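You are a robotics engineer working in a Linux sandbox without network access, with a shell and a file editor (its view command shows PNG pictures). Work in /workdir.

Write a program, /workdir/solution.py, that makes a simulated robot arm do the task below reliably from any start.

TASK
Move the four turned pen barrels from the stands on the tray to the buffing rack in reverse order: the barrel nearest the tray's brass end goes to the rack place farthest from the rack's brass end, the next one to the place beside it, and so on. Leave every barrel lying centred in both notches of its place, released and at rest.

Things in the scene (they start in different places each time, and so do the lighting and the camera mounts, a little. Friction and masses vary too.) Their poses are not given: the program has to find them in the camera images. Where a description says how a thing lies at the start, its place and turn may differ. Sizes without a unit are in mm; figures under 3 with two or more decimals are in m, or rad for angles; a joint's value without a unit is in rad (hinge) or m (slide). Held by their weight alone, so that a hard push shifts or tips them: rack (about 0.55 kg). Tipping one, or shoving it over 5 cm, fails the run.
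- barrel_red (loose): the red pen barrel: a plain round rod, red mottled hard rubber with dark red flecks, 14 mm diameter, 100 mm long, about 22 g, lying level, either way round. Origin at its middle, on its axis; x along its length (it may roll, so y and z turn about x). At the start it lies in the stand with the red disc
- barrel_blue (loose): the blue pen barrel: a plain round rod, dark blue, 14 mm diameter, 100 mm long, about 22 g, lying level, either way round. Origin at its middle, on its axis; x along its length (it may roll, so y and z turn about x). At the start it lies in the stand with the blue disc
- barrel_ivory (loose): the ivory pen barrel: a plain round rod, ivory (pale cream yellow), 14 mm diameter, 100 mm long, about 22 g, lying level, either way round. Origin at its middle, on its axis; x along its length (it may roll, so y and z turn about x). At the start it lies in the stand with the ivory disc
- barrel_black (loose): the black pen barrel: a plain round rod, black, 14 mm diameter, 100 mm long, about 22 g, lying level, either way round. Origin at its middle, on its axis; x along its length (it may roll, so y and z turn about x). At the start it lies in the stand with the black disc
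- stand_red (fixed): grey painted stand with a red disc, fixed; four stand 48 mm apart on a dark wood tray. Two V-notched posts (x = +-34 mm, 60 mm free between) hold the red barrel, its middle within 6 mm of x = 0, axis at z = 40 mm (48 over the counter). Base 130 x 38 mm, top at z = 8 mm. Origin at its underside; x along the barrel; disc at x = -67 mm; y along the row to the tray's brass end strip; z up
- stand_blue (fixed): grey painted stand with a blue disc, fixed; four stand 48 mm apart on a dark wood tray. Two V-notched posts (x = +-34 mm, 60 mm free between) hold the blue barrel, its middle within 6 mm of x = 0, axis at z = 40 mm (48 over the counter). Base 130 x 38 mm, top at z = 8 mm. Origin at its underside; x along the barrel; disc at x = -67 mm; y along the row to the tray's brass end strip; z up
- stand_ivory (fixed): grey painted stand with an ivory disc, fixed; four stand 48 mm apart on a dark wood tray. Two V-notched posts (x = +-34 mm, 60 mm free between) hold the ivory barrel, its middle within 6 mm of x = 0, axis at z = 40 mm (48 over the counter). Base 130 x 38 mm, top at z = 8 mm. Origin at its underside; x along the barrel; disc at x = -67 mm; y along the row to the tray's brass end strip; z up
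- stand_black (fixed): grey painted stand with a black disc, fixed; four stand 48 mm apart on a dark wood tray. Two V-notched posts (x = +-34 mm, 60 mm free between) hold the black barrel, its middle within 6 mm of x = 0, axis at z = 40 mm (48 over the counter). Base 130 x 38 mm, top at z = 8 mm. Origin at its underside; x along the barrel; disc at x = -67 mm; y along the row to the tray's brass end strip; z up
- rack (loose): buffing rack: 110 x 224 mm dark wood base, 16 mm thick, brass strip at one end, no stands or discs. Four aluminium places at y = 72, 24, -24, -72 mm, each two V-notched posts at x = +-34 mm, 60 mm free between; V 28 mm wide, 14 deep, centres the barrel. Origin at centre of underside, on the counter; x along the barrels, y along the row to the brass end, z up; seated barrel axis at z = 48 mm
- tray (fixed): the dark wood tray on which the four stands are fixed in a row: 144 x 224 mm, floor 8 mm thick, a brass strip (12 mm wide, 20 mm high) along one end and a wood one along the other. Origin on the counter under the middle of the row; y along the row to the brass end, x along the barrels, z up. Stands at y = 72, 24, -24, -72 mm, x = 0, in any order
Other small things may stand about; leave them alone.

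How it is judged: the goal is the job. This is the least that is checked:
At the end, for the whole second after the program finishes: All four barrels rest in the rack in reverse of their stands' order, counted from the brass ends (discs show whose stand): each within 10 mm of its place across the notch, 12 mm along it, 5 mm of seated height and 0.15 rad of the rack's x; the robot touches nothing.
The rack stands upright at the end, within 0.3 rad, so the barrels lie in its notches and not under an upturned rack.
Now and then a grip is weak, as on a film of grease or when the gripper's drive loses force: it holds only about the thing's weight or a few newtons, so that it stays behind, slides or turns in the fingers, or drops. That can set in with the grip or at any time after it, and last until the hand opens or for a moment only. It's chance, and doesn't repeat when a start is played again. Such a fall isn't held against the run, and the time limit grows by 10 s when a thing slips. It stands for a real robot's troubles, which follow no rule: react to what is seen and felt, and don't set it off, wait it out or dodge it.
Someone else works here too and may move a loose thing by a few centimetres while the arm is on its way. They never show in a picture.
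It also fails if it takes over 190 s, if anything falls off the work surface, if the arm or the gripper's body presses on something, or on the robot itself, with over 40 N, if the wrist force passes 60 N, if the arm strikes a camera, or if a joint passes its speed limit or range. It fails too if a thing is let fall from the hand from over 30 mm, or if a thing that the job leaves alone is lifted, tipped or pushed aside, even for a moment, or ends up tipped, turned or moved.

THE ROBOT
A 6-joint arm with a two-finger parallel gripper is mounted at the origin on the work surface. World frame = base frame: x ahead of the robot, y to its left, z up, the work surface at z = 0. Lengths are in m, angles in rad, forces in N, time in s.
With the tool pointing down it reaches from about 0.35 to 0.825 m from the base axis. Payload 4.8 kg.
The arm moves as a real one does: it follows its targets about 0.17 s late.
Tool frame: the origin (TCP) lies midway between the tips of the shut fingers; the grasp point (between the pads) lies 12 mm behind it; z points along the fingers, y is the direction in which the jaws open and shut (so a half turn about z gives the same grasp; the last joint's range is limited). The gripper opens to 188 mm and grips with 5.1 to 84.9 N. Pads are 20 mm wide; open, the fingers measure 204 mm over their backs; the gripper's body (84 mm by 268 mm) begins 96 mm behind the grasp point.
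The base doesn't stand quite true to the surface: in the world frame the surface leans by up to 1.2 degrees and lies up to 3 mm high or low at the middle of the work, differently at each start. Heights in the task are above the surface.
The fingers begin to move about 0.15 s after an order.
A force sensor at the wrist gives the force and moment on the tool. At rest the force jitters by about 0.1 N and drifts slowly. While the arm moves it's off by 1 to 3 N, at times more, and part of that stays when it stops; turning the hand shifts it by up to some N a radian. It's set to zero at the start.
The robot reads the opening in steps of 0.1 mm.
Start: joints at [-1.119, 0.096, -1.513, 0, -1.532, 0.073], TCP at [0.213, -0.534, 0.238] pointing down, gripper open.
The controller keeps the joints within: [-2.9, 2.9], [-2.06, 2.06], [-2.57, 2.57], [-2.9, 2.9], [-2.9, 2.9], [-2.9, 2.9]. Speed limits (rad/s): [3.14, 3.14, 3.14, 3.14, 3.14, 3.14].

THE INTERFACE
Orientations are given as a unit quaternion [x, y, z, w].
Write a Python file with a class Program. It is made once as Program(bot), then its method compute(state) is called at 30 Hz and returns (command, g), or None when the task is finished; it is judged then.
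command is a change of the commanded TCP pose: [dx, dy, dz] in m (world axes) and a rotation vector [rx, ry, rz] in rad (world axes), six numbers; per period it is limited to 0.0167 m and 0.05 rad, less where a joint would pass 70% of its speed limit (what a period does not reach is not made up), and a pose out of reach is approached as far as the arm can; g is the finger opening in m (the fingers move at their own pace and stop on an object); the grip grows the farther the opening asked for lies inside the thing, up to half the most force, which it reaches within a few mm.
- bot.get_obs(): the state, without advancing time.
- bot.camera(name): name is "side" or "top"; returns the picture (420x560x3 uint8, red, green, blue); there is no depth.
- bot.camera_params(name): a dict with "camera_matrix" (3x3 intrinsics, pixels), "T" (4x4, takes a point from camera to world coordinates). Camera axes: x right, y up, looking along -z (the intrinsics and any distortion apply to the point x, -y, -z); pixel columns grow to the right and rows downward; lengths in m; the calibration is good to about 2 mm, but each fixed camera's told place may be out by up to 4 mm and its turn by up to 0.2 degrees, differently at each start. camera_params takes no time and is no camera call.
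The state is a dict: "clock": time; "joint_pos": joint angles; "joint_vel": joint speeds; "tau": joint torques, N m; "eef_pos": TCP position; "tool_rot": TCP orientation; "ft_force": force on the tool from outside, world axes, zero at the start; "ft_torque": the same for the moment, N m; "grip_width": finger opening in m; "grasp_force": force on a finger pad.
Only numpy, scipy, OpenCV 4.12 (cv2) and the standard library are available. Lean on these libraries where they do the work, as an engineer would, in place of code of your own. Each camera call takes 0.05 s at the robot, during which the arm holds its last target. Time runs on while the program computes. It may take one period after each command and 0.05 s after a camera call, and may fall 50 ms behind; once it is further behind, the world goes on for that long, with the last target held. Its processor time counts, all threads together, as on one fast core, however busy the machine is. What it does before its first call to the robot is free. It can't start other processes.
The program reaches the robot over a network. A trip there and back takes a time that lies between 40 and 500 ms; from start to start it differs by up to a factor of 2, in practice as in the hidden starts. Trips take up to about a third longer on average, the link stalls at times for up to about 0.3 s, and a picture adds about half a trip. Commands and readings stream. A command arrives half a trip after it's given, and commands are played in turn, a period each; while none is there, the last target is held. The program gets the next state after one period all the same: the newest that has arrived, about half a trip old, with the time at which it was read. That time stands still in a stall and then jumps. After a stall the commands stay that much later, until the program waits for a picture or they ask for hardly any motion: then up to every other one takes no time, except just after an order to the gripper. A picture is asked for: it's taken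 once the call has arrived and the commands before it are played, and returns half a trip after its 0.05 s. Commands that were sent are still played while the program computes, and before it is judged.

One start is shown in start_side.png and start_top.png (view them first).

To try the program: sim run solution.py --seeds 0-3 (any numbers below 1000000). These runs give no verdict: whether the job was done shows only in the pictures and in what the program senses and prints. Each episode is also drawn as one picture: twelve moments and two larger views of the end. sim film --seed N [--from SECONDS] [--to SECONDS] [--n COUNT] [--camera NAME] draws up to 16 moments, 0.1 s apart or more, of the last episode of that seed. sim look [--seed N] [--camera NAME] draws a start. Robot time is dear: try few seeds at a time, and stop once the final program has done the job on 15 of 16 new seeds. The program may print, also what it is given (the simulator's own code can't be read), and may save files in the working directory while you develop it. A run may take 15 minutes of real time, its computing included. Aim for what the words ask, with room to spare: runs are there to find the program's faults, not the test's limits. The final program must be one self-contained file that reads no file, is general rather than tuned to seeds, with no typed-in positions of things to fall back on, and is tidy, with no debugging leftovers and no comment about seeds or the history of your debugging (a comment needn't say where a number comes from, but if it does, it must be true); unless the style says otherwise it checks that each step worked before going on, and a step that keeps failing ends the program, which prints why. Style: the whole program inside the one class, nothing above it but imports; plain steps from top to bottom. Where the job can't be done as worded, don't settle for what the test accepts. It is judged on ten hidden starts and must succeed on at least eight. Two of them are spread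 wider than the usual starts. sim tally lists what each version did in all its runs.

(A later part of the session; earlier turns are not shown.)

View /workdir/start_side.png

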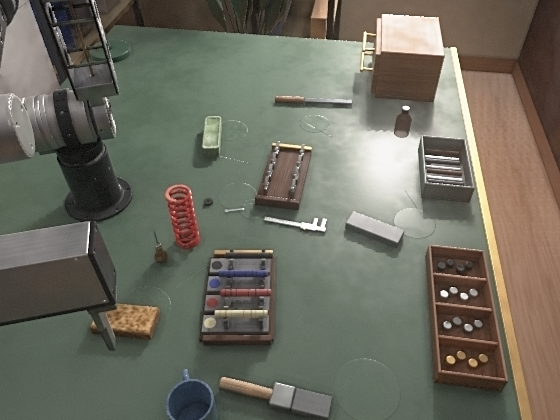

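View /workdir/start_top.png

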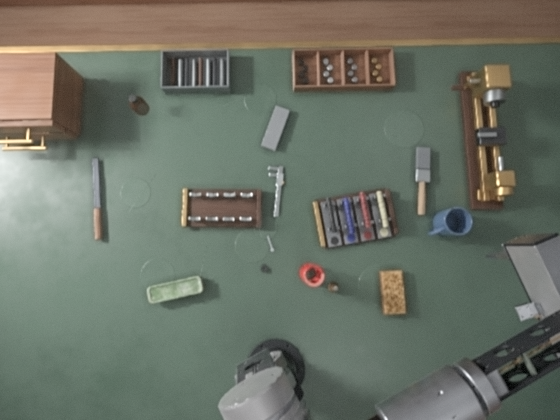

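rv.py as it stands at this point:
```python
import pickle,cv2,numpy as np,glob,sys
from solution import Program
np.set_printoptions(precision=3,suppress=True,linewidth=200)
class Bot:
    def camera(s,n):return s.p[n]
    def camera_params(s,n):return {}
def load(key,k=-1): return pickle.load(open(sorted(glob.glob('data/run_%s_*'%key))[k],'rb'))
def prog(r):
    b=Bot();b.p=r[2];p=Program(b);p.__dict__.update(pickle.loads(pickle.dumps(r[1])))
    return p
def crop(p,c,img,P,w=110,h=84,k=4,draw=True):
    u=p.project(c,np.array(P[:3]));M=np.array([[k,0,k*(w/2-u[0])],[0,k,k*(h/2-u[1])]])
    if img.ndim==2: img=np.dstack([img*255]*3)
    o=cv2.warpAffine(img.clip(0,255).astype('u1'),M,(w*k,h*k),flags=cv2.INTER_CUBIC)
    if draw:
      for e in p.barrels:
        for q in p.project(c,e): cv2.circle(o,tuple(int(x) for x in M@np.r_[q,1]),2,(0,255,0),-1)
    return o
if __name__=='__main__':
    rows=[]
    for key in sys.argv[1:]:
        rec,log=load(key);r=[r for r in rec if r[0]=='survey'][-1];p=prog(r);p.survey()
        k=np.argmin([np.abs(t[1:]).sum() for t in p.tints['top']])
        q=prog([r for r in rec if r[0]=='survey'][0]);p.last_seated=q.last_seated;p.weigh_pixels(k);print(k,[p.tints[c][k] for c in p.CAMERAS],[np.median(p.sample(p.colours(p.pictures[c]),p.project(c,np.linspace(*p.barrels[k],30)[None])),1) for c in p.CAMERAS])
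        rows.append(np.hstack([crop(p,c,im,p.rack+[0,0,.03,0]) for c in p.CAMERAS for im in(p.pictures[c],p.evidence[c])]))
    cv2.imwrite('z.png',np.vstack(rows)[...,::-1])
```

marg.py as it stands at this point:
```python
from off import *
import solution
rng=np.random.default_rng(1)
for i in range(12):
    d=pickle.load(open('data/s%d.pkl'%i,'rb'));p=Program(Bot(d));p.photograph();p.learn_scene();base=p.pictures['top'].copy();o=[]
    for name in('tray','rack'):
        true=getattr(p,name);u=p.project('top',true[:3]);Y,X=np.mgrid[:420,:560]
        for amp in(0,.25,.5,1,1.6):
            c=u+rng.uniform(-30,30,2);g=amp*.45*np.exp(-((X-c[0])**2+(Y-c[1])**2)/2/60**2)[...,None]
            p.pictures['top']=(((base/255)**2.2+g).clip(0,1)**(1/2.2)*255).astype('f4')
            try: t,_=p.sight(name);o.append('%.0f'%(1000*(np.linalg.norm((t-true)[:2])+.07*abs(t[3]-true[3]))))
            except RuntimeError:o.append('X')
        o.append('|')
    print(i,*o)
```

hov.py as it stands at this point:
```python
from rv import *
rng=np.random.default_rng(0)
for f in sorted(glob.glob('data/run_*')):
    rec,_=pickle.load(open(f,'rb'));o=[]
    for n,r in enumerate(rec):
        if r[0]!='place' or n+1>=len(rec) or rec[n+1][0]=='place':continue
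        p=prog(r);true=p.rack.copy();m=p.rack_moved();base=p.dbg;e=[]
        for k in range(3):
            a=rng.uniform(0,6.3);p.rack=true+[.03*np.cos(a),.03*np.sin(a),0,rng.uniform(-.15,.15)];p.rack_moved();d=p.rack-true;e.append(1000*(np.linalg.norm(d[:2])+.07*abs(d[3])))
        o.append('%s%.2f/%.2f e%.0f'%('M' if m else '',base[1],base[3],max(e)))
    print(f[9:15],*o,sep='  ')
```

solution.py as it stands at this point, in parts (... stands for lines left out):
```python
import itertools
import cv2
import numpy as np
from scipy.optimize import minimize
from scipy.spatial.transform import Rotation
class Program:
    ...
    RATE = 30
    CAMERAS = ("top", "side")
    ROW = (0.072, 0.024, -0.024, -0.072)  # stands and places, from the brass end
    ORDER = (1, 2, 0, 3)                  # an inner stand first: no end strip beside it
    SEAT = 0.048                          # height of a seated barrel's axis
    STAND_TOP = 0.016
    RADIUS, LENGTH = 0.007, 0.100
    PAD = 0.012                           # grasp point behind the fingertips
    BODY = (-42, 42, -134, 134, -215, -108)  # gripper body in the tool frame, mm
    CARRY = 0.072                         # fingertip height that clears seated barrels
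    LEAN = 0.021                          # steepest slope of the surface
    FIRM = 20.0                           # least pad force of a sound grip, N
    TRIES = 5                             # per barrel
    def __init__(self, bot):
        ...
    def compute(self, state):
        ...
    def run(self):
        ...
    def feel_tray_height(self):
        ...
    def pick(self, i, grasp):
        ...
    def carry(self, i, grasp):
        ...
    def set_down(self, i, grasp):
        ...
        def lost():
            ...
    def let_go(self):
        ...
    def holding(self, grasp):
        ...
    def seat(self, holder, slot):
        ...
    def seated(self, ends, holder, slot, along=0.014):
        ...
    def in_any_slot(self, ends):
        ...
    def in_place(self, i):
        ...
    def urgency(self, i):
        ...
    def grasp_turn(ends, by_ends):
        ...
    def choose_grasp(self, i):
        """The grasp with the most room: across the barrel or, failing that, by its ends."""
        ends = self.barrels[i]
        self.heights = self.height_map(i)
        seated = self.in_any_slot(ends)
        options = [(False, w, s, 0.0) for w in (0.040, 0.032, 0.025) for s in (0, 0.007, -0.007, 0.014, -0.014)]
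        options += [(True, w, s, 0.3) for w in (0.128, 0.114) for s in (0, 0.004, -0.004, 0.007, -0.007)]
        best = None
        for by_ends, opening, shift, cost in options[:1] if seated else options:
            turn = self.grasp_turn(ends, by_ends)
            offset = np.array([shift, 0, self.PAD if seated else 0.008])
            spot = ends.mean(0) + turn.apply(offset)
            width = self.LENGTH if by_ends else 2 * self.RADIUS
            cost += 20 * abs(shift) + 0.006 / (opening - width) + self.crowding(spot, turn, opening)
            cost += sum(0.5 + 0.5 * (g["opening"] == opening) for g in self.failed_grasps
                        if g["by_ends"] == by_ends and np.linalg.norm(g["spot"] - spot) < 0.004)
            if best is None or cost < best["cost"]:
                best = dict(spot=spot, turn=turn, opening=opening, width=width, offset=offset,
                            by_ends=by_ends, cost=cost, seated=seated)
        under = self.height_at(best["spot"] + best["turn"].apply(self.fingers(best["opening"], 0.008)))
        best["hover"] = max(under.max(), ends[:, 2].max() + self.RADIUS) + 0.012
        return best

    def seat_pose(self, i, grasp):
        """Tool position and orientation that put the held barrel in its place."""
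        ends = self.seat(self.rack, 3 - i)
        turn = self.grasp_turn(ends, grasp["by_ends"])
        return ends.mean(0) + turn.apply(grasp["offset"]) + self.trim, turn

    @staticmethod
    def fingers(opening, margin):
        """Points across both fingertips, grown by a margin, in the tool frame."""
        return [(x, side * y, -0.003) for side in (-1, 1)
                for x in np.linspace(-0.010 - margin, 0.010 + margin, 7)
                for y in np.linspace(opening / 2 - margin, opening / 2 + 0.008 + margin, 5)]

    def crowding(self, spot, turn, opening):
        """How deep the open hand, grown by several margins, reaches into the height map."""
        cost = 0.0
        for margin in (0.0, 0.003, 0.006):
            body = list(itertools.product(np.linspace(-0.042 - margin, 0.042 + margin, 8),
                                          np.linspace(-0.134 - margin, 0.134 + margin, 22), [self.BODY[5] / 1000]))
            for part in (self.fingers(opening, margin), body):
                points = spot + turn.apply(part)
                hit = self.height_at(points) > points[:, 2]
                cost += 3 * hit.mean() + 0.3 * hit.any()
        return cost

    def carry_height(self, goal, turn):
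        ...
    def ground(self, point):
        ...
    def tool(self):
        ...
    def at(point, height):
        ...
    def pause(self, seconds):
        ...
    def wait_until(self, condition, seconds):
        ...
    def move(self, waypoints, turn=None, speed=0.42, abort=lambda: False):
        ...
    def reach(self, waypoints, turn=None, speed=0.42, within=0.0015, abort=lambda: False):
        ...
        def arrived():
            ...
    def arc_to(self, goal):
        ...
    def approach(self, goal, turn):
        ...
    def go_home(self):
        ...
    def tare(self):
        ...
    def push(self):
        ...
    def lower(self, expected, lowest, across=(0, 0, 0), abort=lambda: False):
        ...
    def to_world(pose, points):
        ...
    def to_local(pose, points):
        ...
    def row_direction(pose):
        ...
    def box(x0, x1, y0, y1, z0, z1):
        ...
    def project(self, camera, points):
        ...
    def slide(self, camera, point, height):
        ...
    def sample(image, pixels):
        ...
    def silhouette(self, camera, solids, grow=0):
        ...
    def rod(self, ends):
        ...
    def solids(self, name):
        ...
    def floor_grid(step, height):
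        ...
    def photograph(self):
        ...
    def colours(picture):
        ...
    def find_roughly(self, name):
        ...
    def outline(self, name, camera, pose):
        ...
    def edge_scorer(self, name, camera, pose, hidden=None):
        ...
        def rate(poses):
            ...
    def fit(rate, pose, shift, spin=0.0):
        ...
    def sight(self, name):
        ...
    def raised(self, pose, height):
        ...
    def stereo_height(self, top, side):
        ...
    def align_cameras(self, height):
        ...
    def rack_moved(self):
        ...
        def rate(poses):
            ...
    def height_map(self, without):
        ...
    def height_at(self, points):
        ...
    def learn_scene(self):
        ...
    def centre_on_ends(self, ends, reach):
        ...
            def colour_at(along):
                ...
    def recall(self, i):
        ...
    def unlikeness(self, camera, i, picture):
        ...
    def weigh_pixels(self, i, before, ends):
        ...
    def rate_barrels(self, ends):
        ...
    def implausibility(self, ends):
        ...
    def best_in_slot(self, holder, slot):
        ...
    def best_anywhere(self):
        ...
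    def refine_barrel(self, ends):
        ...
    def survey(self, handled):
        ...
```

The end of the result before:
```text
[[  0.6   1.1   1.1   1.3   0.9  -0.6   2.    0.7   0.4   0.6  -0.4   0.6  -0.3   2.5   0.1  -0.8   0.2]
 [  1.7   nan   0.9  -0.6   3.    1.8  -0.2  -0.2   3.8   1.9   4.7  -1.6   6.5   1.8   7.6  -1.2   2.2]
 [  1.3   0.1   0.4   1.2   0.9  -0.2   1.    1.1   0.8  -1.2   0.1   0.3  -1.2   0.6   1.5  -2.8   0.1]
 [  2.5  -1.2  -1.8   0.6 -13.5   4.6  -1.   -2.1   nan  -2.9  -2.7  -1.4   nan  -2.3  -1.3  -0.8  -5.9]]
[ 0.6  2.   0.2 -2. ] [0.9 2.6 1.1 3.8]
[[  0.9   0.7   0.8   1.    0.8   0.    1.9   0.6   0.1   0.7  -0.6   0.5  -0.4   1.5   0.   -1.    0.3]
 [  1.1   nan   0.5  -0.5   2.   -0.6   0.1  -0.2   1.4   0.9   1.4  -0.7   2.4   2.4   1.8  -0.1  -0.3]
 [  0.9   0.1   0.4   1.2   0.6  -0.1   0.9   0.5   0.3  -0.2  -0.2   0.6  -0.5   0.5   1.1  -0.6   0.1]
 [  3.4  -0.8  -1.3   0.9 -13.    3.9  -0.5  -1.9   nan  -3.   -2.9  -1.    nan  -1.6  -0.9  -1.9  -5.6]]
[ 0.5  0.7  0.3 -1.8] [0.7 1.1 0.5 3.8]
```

```bash
cd /workdir; python3 - <<'E'
s=open('solution.py').read()
def R(a,b):
    global s
    assert s.count(a)==1,a
    s=s.replace(a,b)
R('''    def fingers(opening, margin):
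        """Points across both fingertips, grown by a margin, in the tool frame."""''','''    def fingers(opening, width, margin):
        """Points, in the tool frame, that the fingertips sweep as they close, with a margin."""''')
R("np.linspace(opening / 2 - margin, opening / 2 + 0.008 + margin, 5)","np.linspace(width / 2 + 0.001, opening / 2 + 0.008 + margin, 8)")
R("crowding(self, spot, turn, opening)","crowding(self, spot, turn, opening, width)");R("self.crowding(spot, turn, opening)","self.crowding(spot, turn, opening, width)")
R("self.fingers(opening, margin)","self.fingers(opening, width, margin)")
R('''        under = self.height_at(best["spot"] + best["turn"].apply(self.fingers(best["opening"], 0.008)))
        best["hover"] = max(under.max(),''','''        tips = best["spot"] + best["turn"].apply(self.fingers(best["opening"], best["width"], 0.008))
        best["hover"] = max(self.height_at(tips).max(),''')
R("How deep the open hand","How far the hand")
open('solution.py','w').write(s)
E
cat > hov.py <<'E'
from rv import *
rng=np.random.default_rng(0)
for f in sorted(glob.glob('data/run_*')):
    rec,_=pickle.load(open(f,'rb'));o=[]
    for n,r in enumerate(rec):
        if r[0]=='place' and n+1<len(rec) and rec[n+1][0]!='place':
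            p=prog(r);true=p.rack.copy();m=p.rack_moved()
            a=rng.uniform(0,6.3);p.rack=true+[.03*np.cos(a),.03*np.sin(a),0,rng.uniform(-.15,.15)];p.rack_moved();d=p.rack-true
            o.append('%s%.0f'%('M' if m else '',1000*(np.linalg.norm(d[:2])+.07*abs(d[3]))))
        if r[0]=='survey' and n+1<len(rec) and f[9:15] in('341892','312645','289457','307060'):
            p=prog(rec[n+1]);p.overview={c:v.astype('f4') for c,v in r[2].items()};p.pictures=p.overview
            for i in range(4):
                if not p.in_any_slot(p.barrels[i]): g=p.choose_grasp(i);o.append(str((g['by_ends'],g['opening'],float(g['offset'][0]),round(float(g['cost']),2))))
    print(f[9:15],*o)
E
python3 hov.py & python3 marg.py > o2.txt; wait; cat o2.txt; cat solution.py
```

```text
283842 1 1 24 1
289457 8 (True, 0.128, 0.0, 0.51) 30 (True, 0.128, 0.007, 0.65) 17 5
290081 2 2 0 0
295273 6 2 0 1 1
296638 3 2
303119 0 1 1 3
306965 1 2 3 2
306965 4 1 2 1
307060 (True, 0.128, 0.0, 8.91) (True, 0.128, 0.0, 9.24) (True, 0.128, 0.0, 8.89) (True, 0.128, 0.0, 8.86)
307060 (True, 0.128, -0.007, 0.65) 5 2 1 1
312629 2 2
312645 1 (False, 0.032, -0.007, 0.47) 1 (False, 0.04, 0.0, 0.23) 2 1
313144 1 0 1 0 1
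317737 0 0 0 1
322066 2 1 3 1
337030 1 1 1 1
337030 2 2 0 0
341892 1 (False, 0.025, -0.014, 1.61) (False, 0.025, -0.014, 1.61) 1 1 1
349904 1 2 1 1 2 1 0
349904 1 2 1 2
351809 2 1 1 2
0 2 2 2 2 1 | 2 2 2 2 2 |
1 1 1 1 1 2 | 0 1 1 1 0 |
2 0 0 0 1 1 | 0 0 0 1 0 |
3 1 1 1 1 1 | 2 2 2 1 2 |
4 0 0 0 0 1 | 1 1 1 1 1 |
5 1 1 1 1 1 | 1 2 2 2 2 |
6 1 1 1 2 1 | 0 0 0 0 0 |
7 0 1 1 1 1 | 1 1 1 2 2 |
8 1 1 1 1 1 | 1 0 1 0 0 |
9 0 0 1 1 1 | 0 1 1 1 3 |
10 1 1 1 1 2 | 1 1 1 1 1 |
11 0 0 0 0 X | 0 1 0 0 0 |
import itertools

import cv2
import numpy as np
from scipy.optimize import minimize
from scipy.spatial.transform import Rotation


class Program:
    """Moves four pen barrels from the tray's stands to the rack, in reverse order.

    Each round: look from the start pose, find the rack and every barrel, then move one
    barrel that is not yet in its place, from wherever it lies. Methods that take robot
    time are generators that yield one command per period.

    The pose of the tray or rack is [x, y, z, yaw]; a barrel is its two ends, a 2 x 3 array.
    """

    RATE = 30
    CAMERAS = ("top", "side")
    ROW = (0.072, 0.024, -0.024, -0.072)  # stands and places, from the brass end
    ORDER = (1, 2, 0, 3)                  # an inner stand first: no end strip beside it
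    SEAT = 0.048                          # height of a seated barrel's axis
    STAND_TOP = 0.016
    RADIUS, LENGTH = 0.007, 0.100
    PAD = 0.012                           # grasp point behind the fingertips
    BODY = (-42, 42, -134, 134, -215, -108)  # gripper body in the tool frame, mm
    CARRY = 0.072                         # fingertip height that clears seated barrels
    LEAN = 0.021                          # steepest slope of the surface
    FIRM = 20.0                           # least pad force of a sound grip, N
    TRIES = 5                             # per barrel

    def __init__(self, bot):
        cv2.setNumThreads(1)
        self.bot = bot
        self.lens = {c: {k: np.array(v, float) for k, v in bot.camera_params(c).items()}
                     for c in self.CAMERAS}
        self.opening = 0.040
        self.trim = np.zeros(3)  # from where the cameras see things to where they are felt
        self.failed_grasps = []
        self.steps = self.run()

    def compute(self, state):
        self.state = state
        try:
            return next(self.steps), self.opening
        except StopIteration:
            return None
        except RuntimeError as why:
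            print(f"Stopped: {why}.")
            return None

    # ------------------------------------------------------------------ the job

    def run(self):
        self.aim, self.turn = self.tool()
        self.home = self.tool()
        self.photograph()
        self.learn_scene()
        yield from self.feel_tray_height()
        tries = [0] * 4
        while True:
            todo = [i for i in range(4) if not self.in_place(i)]
            if not todo:
                offsets = [f"{1000 * self.to_local(self.rack, ends)[:, 0].mean():.0f}" for ends in self.barrels]
                print(f"Done: all barrels are seen in their places, off centre by {', '.join(offsets)} mm.")
                return
            i = min(todo, key=self.urgency)
            if tries[i] == self.TRIES:
                raise RuntimeError(f"barrel {i + 1} is not in its place after {tries[i]} tries")
            grasp = self.choose_grasp(i)
            tries[i] += 1
            trouble = ((yield from self.pick(i, grasp))
                       or (yield from self.carry(i, grasp))
                       or (yield from self.set_down(i, grasp)))
            if trouble:
                print(f"Barrel {i + 1}: {trouble}; looking again.")
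            yield from self.let_go()
            yield from self.go_home()
            self.survey(i)

    def feel_tray_height(self):
        """Touch the base of the first barrel's stand, then make the cameras agree."""
        grasp = self.choose_grasp(self.ORDER[0])
        base, across = self.tray[2] + self.STAND_TOP, self.row_direction(self.tray)
        self.opening = 0.034  # narrower than the base
        yield from self.approach(self.at(grasp["spot"], self.tray[2] + self.CARRY), grasp["turn"])
        for _ in range(3):
            yield from self.tare()
            if not (yield from self.lower(base + 0.004, base - 0.013)):
                raise RuntimeError("the fingers did not find the stand's base")
            felt, way = self.state["eef_pos"][2], np.sign(self.push() @ across)
            yield from self.move([self.at(self.aim, felt + 0.020)], speed=0.1)
            if felt < base + 0.014:
                self.align_cameras(felt - self.STAND_TOP)
                return
            yield from self.reach([self.aim + 0.005 * way * across])
        raise RuntimeError("the fingers keep meeting something above the stand's base")

    def pick(self, i, grasp):
        """Grip barrel i firmly. Returns what went wrong, or None."""
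        spot, turn = grasp["spot"] + self.trim, grasp["turn"]
        self.opening = grasp["opening"]
        if np.linalg.norm(spot - self.aim) < 0.025:
            yield from self.reach([spot], turn, speed=0.1)
        else:
            yield from self.approach(self.at(spot, grasp["hover"]), turn)
            yield from self.tare()
            if (yield from self.lower(spot[2] - 0.012 if grasp["seated"] else spot[2], spot[2])):
                felt = self.state["eef_pos"][2]
                yield from self.move([self.at(self.aim, felt + 0.001)])
                if felt > self.barrels[i][:, 2].mean() - 0.001:
                    self.failed_grasps.append(grasp)
                    return "the fingers were blocked on the way down"
        for _ in range(3):
            self.opening = 0.0
            yield from self.wait_until(
                lambda: self.state["grasp_force"] > self.FIRM or self.state["grip_width"] < 0.004, 2.0)
            yield from self.pause(0.2)
            if not self.holding(grasp):
                self.failed_grasps.append(grasp)
                return "the fingers did not close on it"
            if self.state["grasp_force"] > self.FIRM:
                return None
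            print(f"Barrel {i + 1}: the grip is weak; gripping again.")
            self.opening = grasp["opening"]
            yield from self.wait_until(lambda: self.state["grip_width"] > self.opening - 0.002, 2.0)
        return "the grip stays weak"

    def carry(self, i, grasp):
        """Bring the held barrel, low, over its place. Returns what went wrong, or None."""
        height = self.carry_height(*self.seat_pose(i, grasp))
        yield from self.move([self.at(self.aim, height)], speed=0.15)
        for _ in range(4):
            spot, turn = self.seat_pose(i, grasp)
            yield from self.reach([self.at(spot, height)], turn, 0.25, abort=lambda: not self.holding(grasp))
            if not self.holding(grasp):
                return "it slipped out on the way"
            if not self.rack_moved():
                return None
            print("The rack has been moved; following it.")
        raise RuntimeError("the rack is seen in a different place at every look")

    def set_down(self, i, grasp):
        """Lower the held barrel into its notches by feel. Returns what went wrong, or None."""
        def lost():
            return not self.holding(grasp)

        spot, _ = self.seat_pose(i, grasp)
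        across, way = self.row_direction(self.rack), 0
        yield from self.reach([self.at(spot, spot[2] + 0.018)], speed=0.1, abort=lost)
        for _ in range(4):
            yield from self.tare()
            touched = yield from self.lower(spot[2], spot[2] - 0.016, across, lost)
            if lost():
                return "it slipped out over the rack"
            if not touched:
                return "no notch was felt under it"
            sideways, upward = self.push() @ across, self.push()[2]
            rest = self.at(self.aim, self.state["eef_pos"][2] + 0.0005)
            if abs(sideways) < 0.5 * upward or way * sideways < 0:
                yield from self.move([rest])
                break
            # It has met one flank of the notches: give way, and aim there from now on.
            way = np.sign(sideways)
            if grasp["seated"]:
                self.trim = np.clip(self.trim + 0.002 * way * across, -0.006, 0.006)
            yield from self.move([rest + 0.002 * way * across + [0, 0, 0.003]])
            yield from self.pause(0.5)
            yield from self.wait_until(lambda: max(abs(self.push() @ across), self.push()[2]) < 0.8, 1.2)
        return None

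    def let_go(self):
        """Open just enough to free the barrel and rise clear of it."""
        width = self.state["grip_width"]
        if self.opening == 0.0:
            self.opening = max(width, 2 * self.RADIUS) + 0.016
            if width > self.RADIUS and not (yield from self.wait_until(
                    lambda: self.state["grip_width"] > self.opening - 0.003, 3.0)):
                print("The fingers could not open fully.")
        yield from self.move([self.aim + [0, 0, 0.030]], speed=0.12)

    def holding(self, grasp):
        return abs(self.state["grip_width"] - grasp["width"]) < 0.006

    # ------------------------------------------------------------------ planning

    def seat(self, holder, slot):
        """The ends of a barrel seated in the middle of a slot of the tray or rack."""
        return self.to_world(holder, [[side * self.LENGTH / 2, self.ROW[slot], self.SEAT] for side in (-1, 1)])

    def seated(self, ends, holder, slot, along=0.014):
        """Whether a barrel lies in both notches of a slot, at most `along` off their middle."""
        x, y, z = (self.to_local(holder, ends) - [0, self.ROW[slot], self.SEAT]).T
        return abs(x.mean()) < along and max(abs(y)) < 0.006 and max(abs(z)) < 0.005

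    def in_any_slot(self, ends):
        return any(self.seated(ends, holder, slot) for holder in (self.tray, self.rack) for slot in range(4))

    def in_place(self, i):
        return self.seated(self.barrels[i], self.rack, 3 - i, along=0.006)

    def urgency(self, i):
        """Sort key: strays first, from the top down, as they may be in the way."""
        if self.seated(self.barrels[i], self.tray, i):
            return self.ORDER.index(i)
        return -1 - self.barrels[i][:, 2].mean()

    @staticmethod
    def grasp_turn(ends, by_ends):
        """Tool orientation, as near to pointing down as can be, across or along a barrel."""
        axis = (ends[1] - ends[0]) / np.linalg.norm(ends[1] - ends[0])
        z = axis * axis[2] - [0, 0, 1]
        z /= np.linalg.norm(z)
        x = np.cross(axis, z) if by_ends else axis
        x = x if x[0] - 0.2 * x[1] > 0 else -x  # the half turn that suits the last joint
        return Rotation.from_matrix(np.column_stack([x, np.cross(z, x), z]))

    def choose_grasp(self, i):
        """The grasp with the most room: across the barrel or, failing that, by its ends."""
        ends = self.barrels[i]
        self.heights = self.height_map(i)
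        seated = self.in_any_slot(ends)
        options = [(False, w, s, 0.0) for w in (0.040, 0.032, 0.025) for s in (0, 0.007, -0.007, 0.014, -0.014)]
        options += [(True, w, s, 0.3) for w in (0.128, 0.114) for s in (0, 0.004, -0.004, 0.007, -0.007)]
        best = None
        for by_ends, opening, shift, cost in options[:1] if seated else options:
            turn = self.grasp_turn(ends, by_ends)
            offset = np.array([shift, 0, self.PAD if seated else 0.008])
            spot = ends.mean(0) + turn.apply(offset)
            width = self.LENGTH if by_ends else 2 * self.RADIUS
            cost += 20 * abs(shift) + 0.006 / (opening - width) + self.crowding(spot, turn, opening, width)
            cost += sum(0.5 + 0.5 * (g["opening"] == opening) for g in self.failed_grasps
                        if g["by_ends"] == by_ends and np.linalg.norm(g["spot"] - spot) < 0.004)
            if best is None or cost < best["cost"]:
                best = dict(spot=spot, turn=turn, opening=opening, width=width, offset=offset,
                            by_ends=by_ends, cost=cost, seated=seated)
        tips = best["spot"] + best["turn"].apply(self.fingers(best["opening"], best["width"], 0.008))
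        best["hover"] = max(self.height_at(tips).max(), ends[:, 2].max() + self.RADIUS) + 0.012
        return best

    def seat_pose(self, i, grasp):
        """Tool position and orientation that put the held barrel in its place."""
        ends = self.seat(self.rack, 3 - i)
        turn = self.grasp_turn(ends, grasp["by_ends"])
        return ends.mean(0) + turn.apply(grasp["offset"]) + self.trim, turn

    @staticmethod
    def fingers(opening, width, margin):
        """Points, in the tool frame, that the fingertips sweep as they close, with a margin."""
        return [(x, side * y, -0.003) for side in (-1, 1)
                for x in np.linspace(-0.010 - margin, 0.010 + margin, 7)
                for y in np.linspace(width / 2 + 0.001, opening / 2 + 0.008 + margin, 8)]

    def crowding(self, spot, turn, opening, width):
        """How far the hand, grown by several margins, reaches into the height map."""
        cost = 0.0
        for margin in (0.0, 0.003, 0.006):
            body = list(itertools.product(np.linspace(-0.042 - margin, 0.042 + margin, 8),
                                          np.linspace(-0.134 - margin, 0.134 + margin, 22), [self.BODY[5] / 1000]))
            for part in (self.fingers(opening, width, margin), body):
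                points = spot + turn.apply(part)
                hit = self.height_at(points) > points[:, 2]
                cost += 3 * hit.mean() + 0.3 * hit.any()
        return cost

    def carry_height(self, goal, turn):
        """The lowest fingertip height at which barrel and hand clear all on the way to goal."""
        height = max(self.aim[2] + 0.025, max(self.ground(self.aim), self.ground(goal)) + self.CARRY)
        for half_x, half_y, rise in ((0.06, 0.025, 0.0), (0.06, 0.14, 0.1)):
            outline = np.array(list(itertools.product(np.arange(-half_x, half_x, 0.008),
                                                      np.arange(-half_y, half_y, 0.008), [0])))
            swept = np.linspace(self.aim, goal, 40)[:, None] + np.vstack([t.apply(outline) for t in (self.turn, turn)])
            height = max(height, self.height_at(swept).max() + 0.012 - rise)
        return min(height, self.home[0][2])

    def ground(self, point):
        """Height of the surface under a point, from its heights under the tray and rack."""
< truncated lines 312-596 >
...inalg.norm(gaps, axis=1))]

    def align_cameras(self, height):
        """With the tray's true height known, share out the cameras' disagreement between them.

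        The side camera takes the larger share, as its slanted view magnifies its errors.
        """
        views = {name: dict(zip(self.CAMERAS, pair)) for name, pair in self.views.items()}
        seen = {c: self.slide(c, views["tray"][c][:3], height) for c in self.CAMERAS}
        for camera in self.CAMERAS:
            error = (2 * seen["top"] + seen["side"]) / 3 - seen[camera]
            self.lens[camera]["T"][:3, 3] += error
            for name in views:
                views[name][camera][:3] += error
        self.tray = self.raised(views["tray"]["top"], height)
        limit = self.LEAN * np.linalg.norm(self.rack[:2] - self.tray[:2])
        level = np.clip(self.stereo_height(*views["rack"].values()), height - limit, height + limit)
        self.rack = self.raised(views["rack"]["top"], level)
        self.barrels = [self.centre_on_ends(self.seat(self.tray, i), 0.007) for i in range(4)]
        self.last_seated = [(self.pictures, self.rack, ends) for ends in self.barrels]

    def rack_moved(self):
        """Look past the hovering hand; if the rack has moved, take its new pose."""
        self.photograph()
        position, turn = self.tool()
        hand = [position + turn.apply(self.box(*self.BODY))]
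        scorers = [self.edge_scorer("rack", c, self.rack, self.silhouette(c, hand, 2)) for c in self.CAMERAS]

        def rate(poses):
            return sum(scorer(poses) for scorer in scorers)

        near, near_score = self.fit(rate, self.rack, 0.003)
        far, far_score = self.fit(rate, self.rack, 0.06, 0.32)
        pose = far if far_score > 1.1 * near_score else near
        if np.linalg.norm(pose[:2] - self.rack[:2]) + 0.07 * abs(pose[3] - self.rack[3]) < 0.008:
            return False
        self.rack = pose
        return True

    def height_map(self, without):
        """Heights of all but one barrel, on a 2 mm grid. Unknown things count as high as
        both cameras allow: up to where one of them sees the bare counter behind."""
        step = 0.002
        known = self.solids("tray") + self.solids("rack")
        rods = [self.rod(ends) for ends in self.barrels]
        grid = self.floor_grid(2 * step, 0.0)
        unknown = {}
        for camera in self.CAMERAS:
            seen = self.colours(cv2.GaussianBlur(self.overview[camera], (0, 0), 0.7))
            usual = self.colours(cv2.medianBlur(self.overview[camera].astype(np.uint8), 71).astype(np.float32))
            green = (seen[..., 1] < -0.05) & (seen[..., 2] > -0.03)
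            bare = green | (np.abs(seen - usual) < [0.15, 0.03, 0.03]).all(2)
            unknown[camera] = (~bare & ~self.silhouette(camera, known + rods, 1)).astype(np.float32)
        heights = np.full(grid.shape[:2], -0.02, np.float32)
        cells = np.ones(grid.shape[:2], bool)
        for level in np.arange(0.005, 0.2, 0.01):
            points = grid[cells] + [0, 0, level]
            filled = np.ones(len(points), bool)
            for camera in self.CAMERAS:
                col, row = np.rint(self.project(camera, points)).astype(int).T
                filled &= unknown[camera][row.clip(0, 419), col.clip(0, 559)] > 0.5
            cells[cells] = filled
            heights[cells] = level + 0.005
        heights = cv2.resize(heights, None, fx=2, fy=2, interpolation=cv2.INTER_NEAREST)
        for corners in known + rods[:without] + rods[without + 1:]:
            mask = np.zeros(heights.shape, np.uint8)
            cells = np.rint((corners[:, 1::-1] - grid[0, 0, 1::-1]) / step).astype(np.int32)
            cv2.fillConvexPoly(mask, cv2.convexHull(cells), 1)
            heights[mask > 0] = np.maximum(heights[mask > 0], corners[:, 2].max())
        return heights, grid[0, 0, :2], step

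    def height_at(self, points):
        heights, corner, step = self.heights
        cells = np.rint((points[..., :2] - corner) / step).astype(int).clip(0, np.array(heights.shape) - 1)
        return heights[cells[..., 0], cells[..., 1]]

    # ------------------------------------------------------------------ seeing the barrels

    def learn_scene(self):
        """From the first pictures: the tray, the rack and each barrel's colour."""
        self.views = {"tray": self.sight("tray")}
        self.views["rack"] = self.sight("rack")
        self.tray, self.rack = (self.raised(top, self.stereo_height(top, side) / 2)
                                for top, side in self.views.values())
        self.tints = {}
        for camera, tray in zip(self.CAMERAS, self.views["tray"]):
            seen = self.colours(self.pictures[camera])
            lines = [np.linspace(*self.seat(tray, i), 40)[5:-5] + [[[0, y, 0]] for y in (-0.003, 0, 0.003)]
                     for i in range(4)]
            self.tints[camera] = [np.median(self.sample(seen, self.project(camera, line)), (0, 1)) for line in lines]
        self.overview = self.pictures
        self.barrels = [self.seat(self.tray, i) for i in range(4)]

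    def centre_on_ends(self, ends, reach):
        """Slide a barrel along its axis to where the colour changes most at both ends."""
        axis = (ends[1] - ends[0]) / self.LENGTH
        shifts = np.linspace(-reach, reach, 29)
        score = 0
        for camera in self.CAMERAS:
            seen = self.colours(self.pictures[camera]) * np.float32([1, 4, 3])
            across = np.cross(axis, ends.mean(0) - self.lens[camera]["T"][:3, 3])
            line = np.outer([-0.004, -0.002, 0, 0.002, 0.004], across / np.linalg.norm(across))

            def colour_at(along):
                points = ends.mean(0) + np.outer(shifts + along, axis)[:, None] + line
                return self.sample(seen, self.project(camera, points))

            for side in (-1, 1):
                body = (colour_at(side * 0.044) + colour_at(side * 0.040)) / 2
                inside, outside = (np.linalg.norm(colour_at(side * a) - body, axis=2).mean(1) for a in (0.048, 0.052))
                score = score + np.tanh(2 * (outside - inside))
        return ends + shifts[np.argmax(score)] * axis

    def recall(self, i):
        """The pictures and pose of barrel i when last seated, moved along with the rack."""
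        pictures, rack, ends = self.last_seated[i]
        if any(self.seated(ends, rack, slot) for slot in range(4)):
            ends = self.to_world(self.rack, self.to_local(rack, ends))
        corners = self.box(-55, 55, -112, 112, 35, 35)[::2]
        loaded_rack = self.solids("rack") + [self.rod(self.seat(self.rack, slot)) for slot in range(4)]
        moved = {}
        for camera, picture in pictures.items():
            warp = cv2.getPerspectiveTransform(*(self.project(camera, self.to_world(pose, corners)).astype(np.float32)
                                                 for pose in (rack, self.rack)))
            on_rack = self.silhouette(camera, loaded_rack, 1)
            moved[camera] = picture.copy()
            moved[camera][on_rack] = cv2.warpPerspective(picture, warp, picture.shape[1::-1])[on_rack]
        return moved, ends

    def unlikeness(self, camera, i, picture):
        """Per pixel, how far the colour is from barrel i's, allowing for shade and glare.

        Hues are those of the top view, which glare spares, counted from the black barrel's.
        """
        black = np.argmin([np.hypot(*tint[1:]) for tint in self.tints["top"]])
        tint_red, tint_yellow = (self.tints["top"][i] - self.tints["top"][black])[1:]
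        light, red, yellow = cv2.split(self.colours(picture))
        red, yellow = red - self.tints[camera][black][1], yellow - self.tints[camera][black][2]
        strength = np.hypot(tint_red, tint_yellow) + 1e-3
        depth = np.clip((red * tint_red + yellow * tint_yellow) / strength ** 2, 0.4, 2.0)
        hue = cv2.magnitude(red - depth * tint_red, yellow - depth * tint_yellow) / 0.07
        paleness = np.maximum(1 - depth, 0) * strength / 0.15
        light = light - self.tints[camera][i][0]
        return cv2.magnitude(hue + paleness, np.maximum(light / 0.4, -light))

    def weigh_pixels(self, i, before, ends):
        """Map the evidence for barrel i: pixels that have changed to its colour or, where it
        lay before, have kept it. Returns the share of the latter that are unchanged."""
        pairs = {c: [cv2.GaussianBlur(p[c], (0, 0), 0.6) for p in (self.pictures, before)] for c in self.CAMERAS}
        change = {c: np.maximum.reduce(cv2.split(cv2.absdiff(*pairs[c]))) for c in self.CAMERAS}
        own = {c: self.silhouette(c, [self.rod(ends)]) for c in self.CAMERAS}
        same = {c: np.clip((20 - change[c][own[c]]) / 10, 0, 1) for c in self.CAMERAS}
        kept = np.mean([same[c].mean() for c in self.CAMERAS])
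        self.evidence = {}
        for c in self.CAMERAS:
            now, then = (self.unlikeness(c, i, picture) for picture in pairs[c])
            weight = np.clip((change[c] - 4) / 8, 0, 1) * np.clip(0.2 + then - now, 0, 1)
            weight[own[c]] = np.maximum(weight[own[c]], same[c] * np.clip((kept - 0.4) / 0.25, 0, 1))
            self.evidence[c] = np.exp(-now * now / 2) * weight
        return kept

    def rate_barrels(self, ends):
        """Rate n x 2 x 3 guesses for a barrel: evidence on the rod, less that around it."""
        axis = (ends[:, 1] - ends[:, 0])[:, None]
        axis = axis / np.linalg.norm(axis, axis=2, keepdims=True)
        middle = ends.mean(1, keepdims=True)
        score = 0
        for camera in self.CAMERAS:
            across = np.cross(axis, middle - self.lens[camera]["T"][:3, 3])
            across /= np.linalg.norm(across, axis=2, keepdims=True)
            for alongs, acrosses, weight in ((np.linspace(-48, 48, 25), (-4, 0, 4), 1.0),
                                             (np.linspace(-45, 45, 10), (-11, 11), -0.4),
                                             ((-60, -56, -52, 52, 56, 60), (-3, 3), -0.2)):
                u, v = np.array(list(itertools.product(alongs, acrosses))).T[..., None] / 1000
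                pixels = self.project(camera, middle + u * axis + v * across)
                score = score + weight * self.sample(self.evidence[camera], pixels).mean(1) / 2
        return score

    def implausibility(self, ends):
        """Penalty on guesses that slope, or that sink into the counter, the tray or the rack."""
        points = np.linspace(ends[:, 0], ends[:, 1], 5).reshape(-1, 3)
        floor = self.ground(points) + self.RADIUS
        for holder, middle, half in ((self.tray, -0.015, 0.063), (self.rack, 0.0, 0.052)):
            x, y, _ = self.to_local(holder, points).T
            floor += 0.013 * ((abs(x - middle) < half) & (abs(y) < 0.109))
        sunk = np.maximum(floor - points[:, 2], 0).reshape(5, -1).mean(0)
        return 40 * sunk + 0.5 * abs(ends[:, 0, 2] - ends[:, 1, 2])

    def best_in_slot(self, holder, slot):
        guesses = self.seat(holder, slot) + np.outer(
            np.linspace(-0.013, 0.013, 53), [np.cos(holder[3]), np.sin(holder[3]), 0])[:, None]
        scores = self.rate_barrels(guesses)
        return guesses[np.argmax(scores)], scores.max()

    def best_anywhere(self):
        """Find rods in the top view, try heights for both their ends, and refine the best."""
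        grid = self.floor_grid(0.003, 0.02)
        seen = self.sample(self.evidence["top"], self.project("top", grid))
        u, v = np.mgrid[-20:21, -20:21] * 0.003
        peaks = []
        for yaw in np.arange(0, np.pi, np.pi / 24):
            x, y = np.cos(yaw) * u + np.sin(yaw) * v, np.cos(yaw) * v - np.sin(yaw) * u
            core, flank = (abs(x) < 0.05) & (abs(y) < 0.006), (abs(x) < 0.05) & (abs(abs(y) - 0.012) < 0.003)
            response = cv2.filter2D(seen, -1, core / core.sum() - 0.4 * flank / flank.sum())
            for _ in range(2):
                _, score, _, (col, row) = cv2.minMaxLoc(response)
                peaks.append((score, row, col, yaw))
                cv2.circle(response, (col, row), 5, 0, -1)
        found = []
        levels = np.array(list(itertools.product(np.arange(0.007, 0.075, 0.004), repeat=2)))
        levels = levels[abs(levels[:, 0] - levels[:, 1]) < 0.055]
        for _, row, col, yaw in sorted(peaks)[-8:]:
            flat = grid[row, col] + np.outer([-0.05, 0.05], [np.cos(yaw), np.sin(yaw), 0])
            guesses = self.slide("top", flat, levels + self.ground(grid[row, col]))
            scores = self.rate_barrels(guesses) - self.implausibility(guesses)
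            found.append((scores.max(), guesses[np.argmax(scores)]))
        refined = [self.refine_barrel(ends) for _, ends in sorted(found, key=lambda f: f[0])[-3:]]
        ends, score = max(refined, key=lambda f: f[1])
        if (ends[:, 2] - self.ground(ends)).mean() < self.RADIUS + 0.009:
            ends = self.slide("top", ends, self.ground(ends) + self.RADIUS)
        return ends, score

    def refine_barrel(self, ends):
        """Pattern search that moves either end, or both, in ever smaller steps."""
        moves = np.array([np.outer(which, way) for which in ((1, 0), (0, 1), (1, 1), (0, 0))
                          for way in np.vstack([np.eye(3), -np.eye(3)])])
        for size in np.repeat([0.003, 0.0015, 0.0007], 5):
            guesses = ends + size * moves
            scores = self.rate_barrels(guesses) - self.implausibility(guesses)
            ends = guesses[np.argmax(scores)]
        half = (ends[1] - ends[0]) * self.LENGTH / 2 / np.linalg.norm(ends[1] - ends[0])
        return ends.mean(0) + np.array([-half, half]), scores.max()

    def survey(self, handled):
        """With the arm out of the way, find the rack and all four barrels."""
        self.photograph()
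        self.overview = self.pictures
        self.rack, score = self.fit(self.edge_scorer("rack", "top", self.rack), self.rack, 0.06, 0.32)
        if score < 0.15:
            raise RuntimeError("the rack is no longer to be seen")
        for i in range(4):
            before, ends = self.recall(i)
            kept = self.weigh_pixels(i, before, ends)
            if i == handled or kept < 0.7:
                slots = [self.best_in_slot(h, s) for h in (self.tray, self.rack) for s in range(4)]
                ends, score = max(slots, key=lambda f: f[1])
                stray, stray_score = self.best_anywhere()
                if max(score, stray_score) < 0.15:
                    raise RuntimeError(f"barrel {i + 1} is not to be seen")
                # Seen from above, only a seated barrel can run through both notches of a slot.
                level = self.slide("top", stray, self.ground(stray) + self.SEAT)
                if stray_score > 1.25 * score and not self.in_any_slot(level):
                    self.barrels[i] = stray
                    continue
                ends = self.centre_on_ends(ends, 0.003)
            self.barrels[i] = ends
            self.last_seated[i] = (self.pictures, self.rack, ends)
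```

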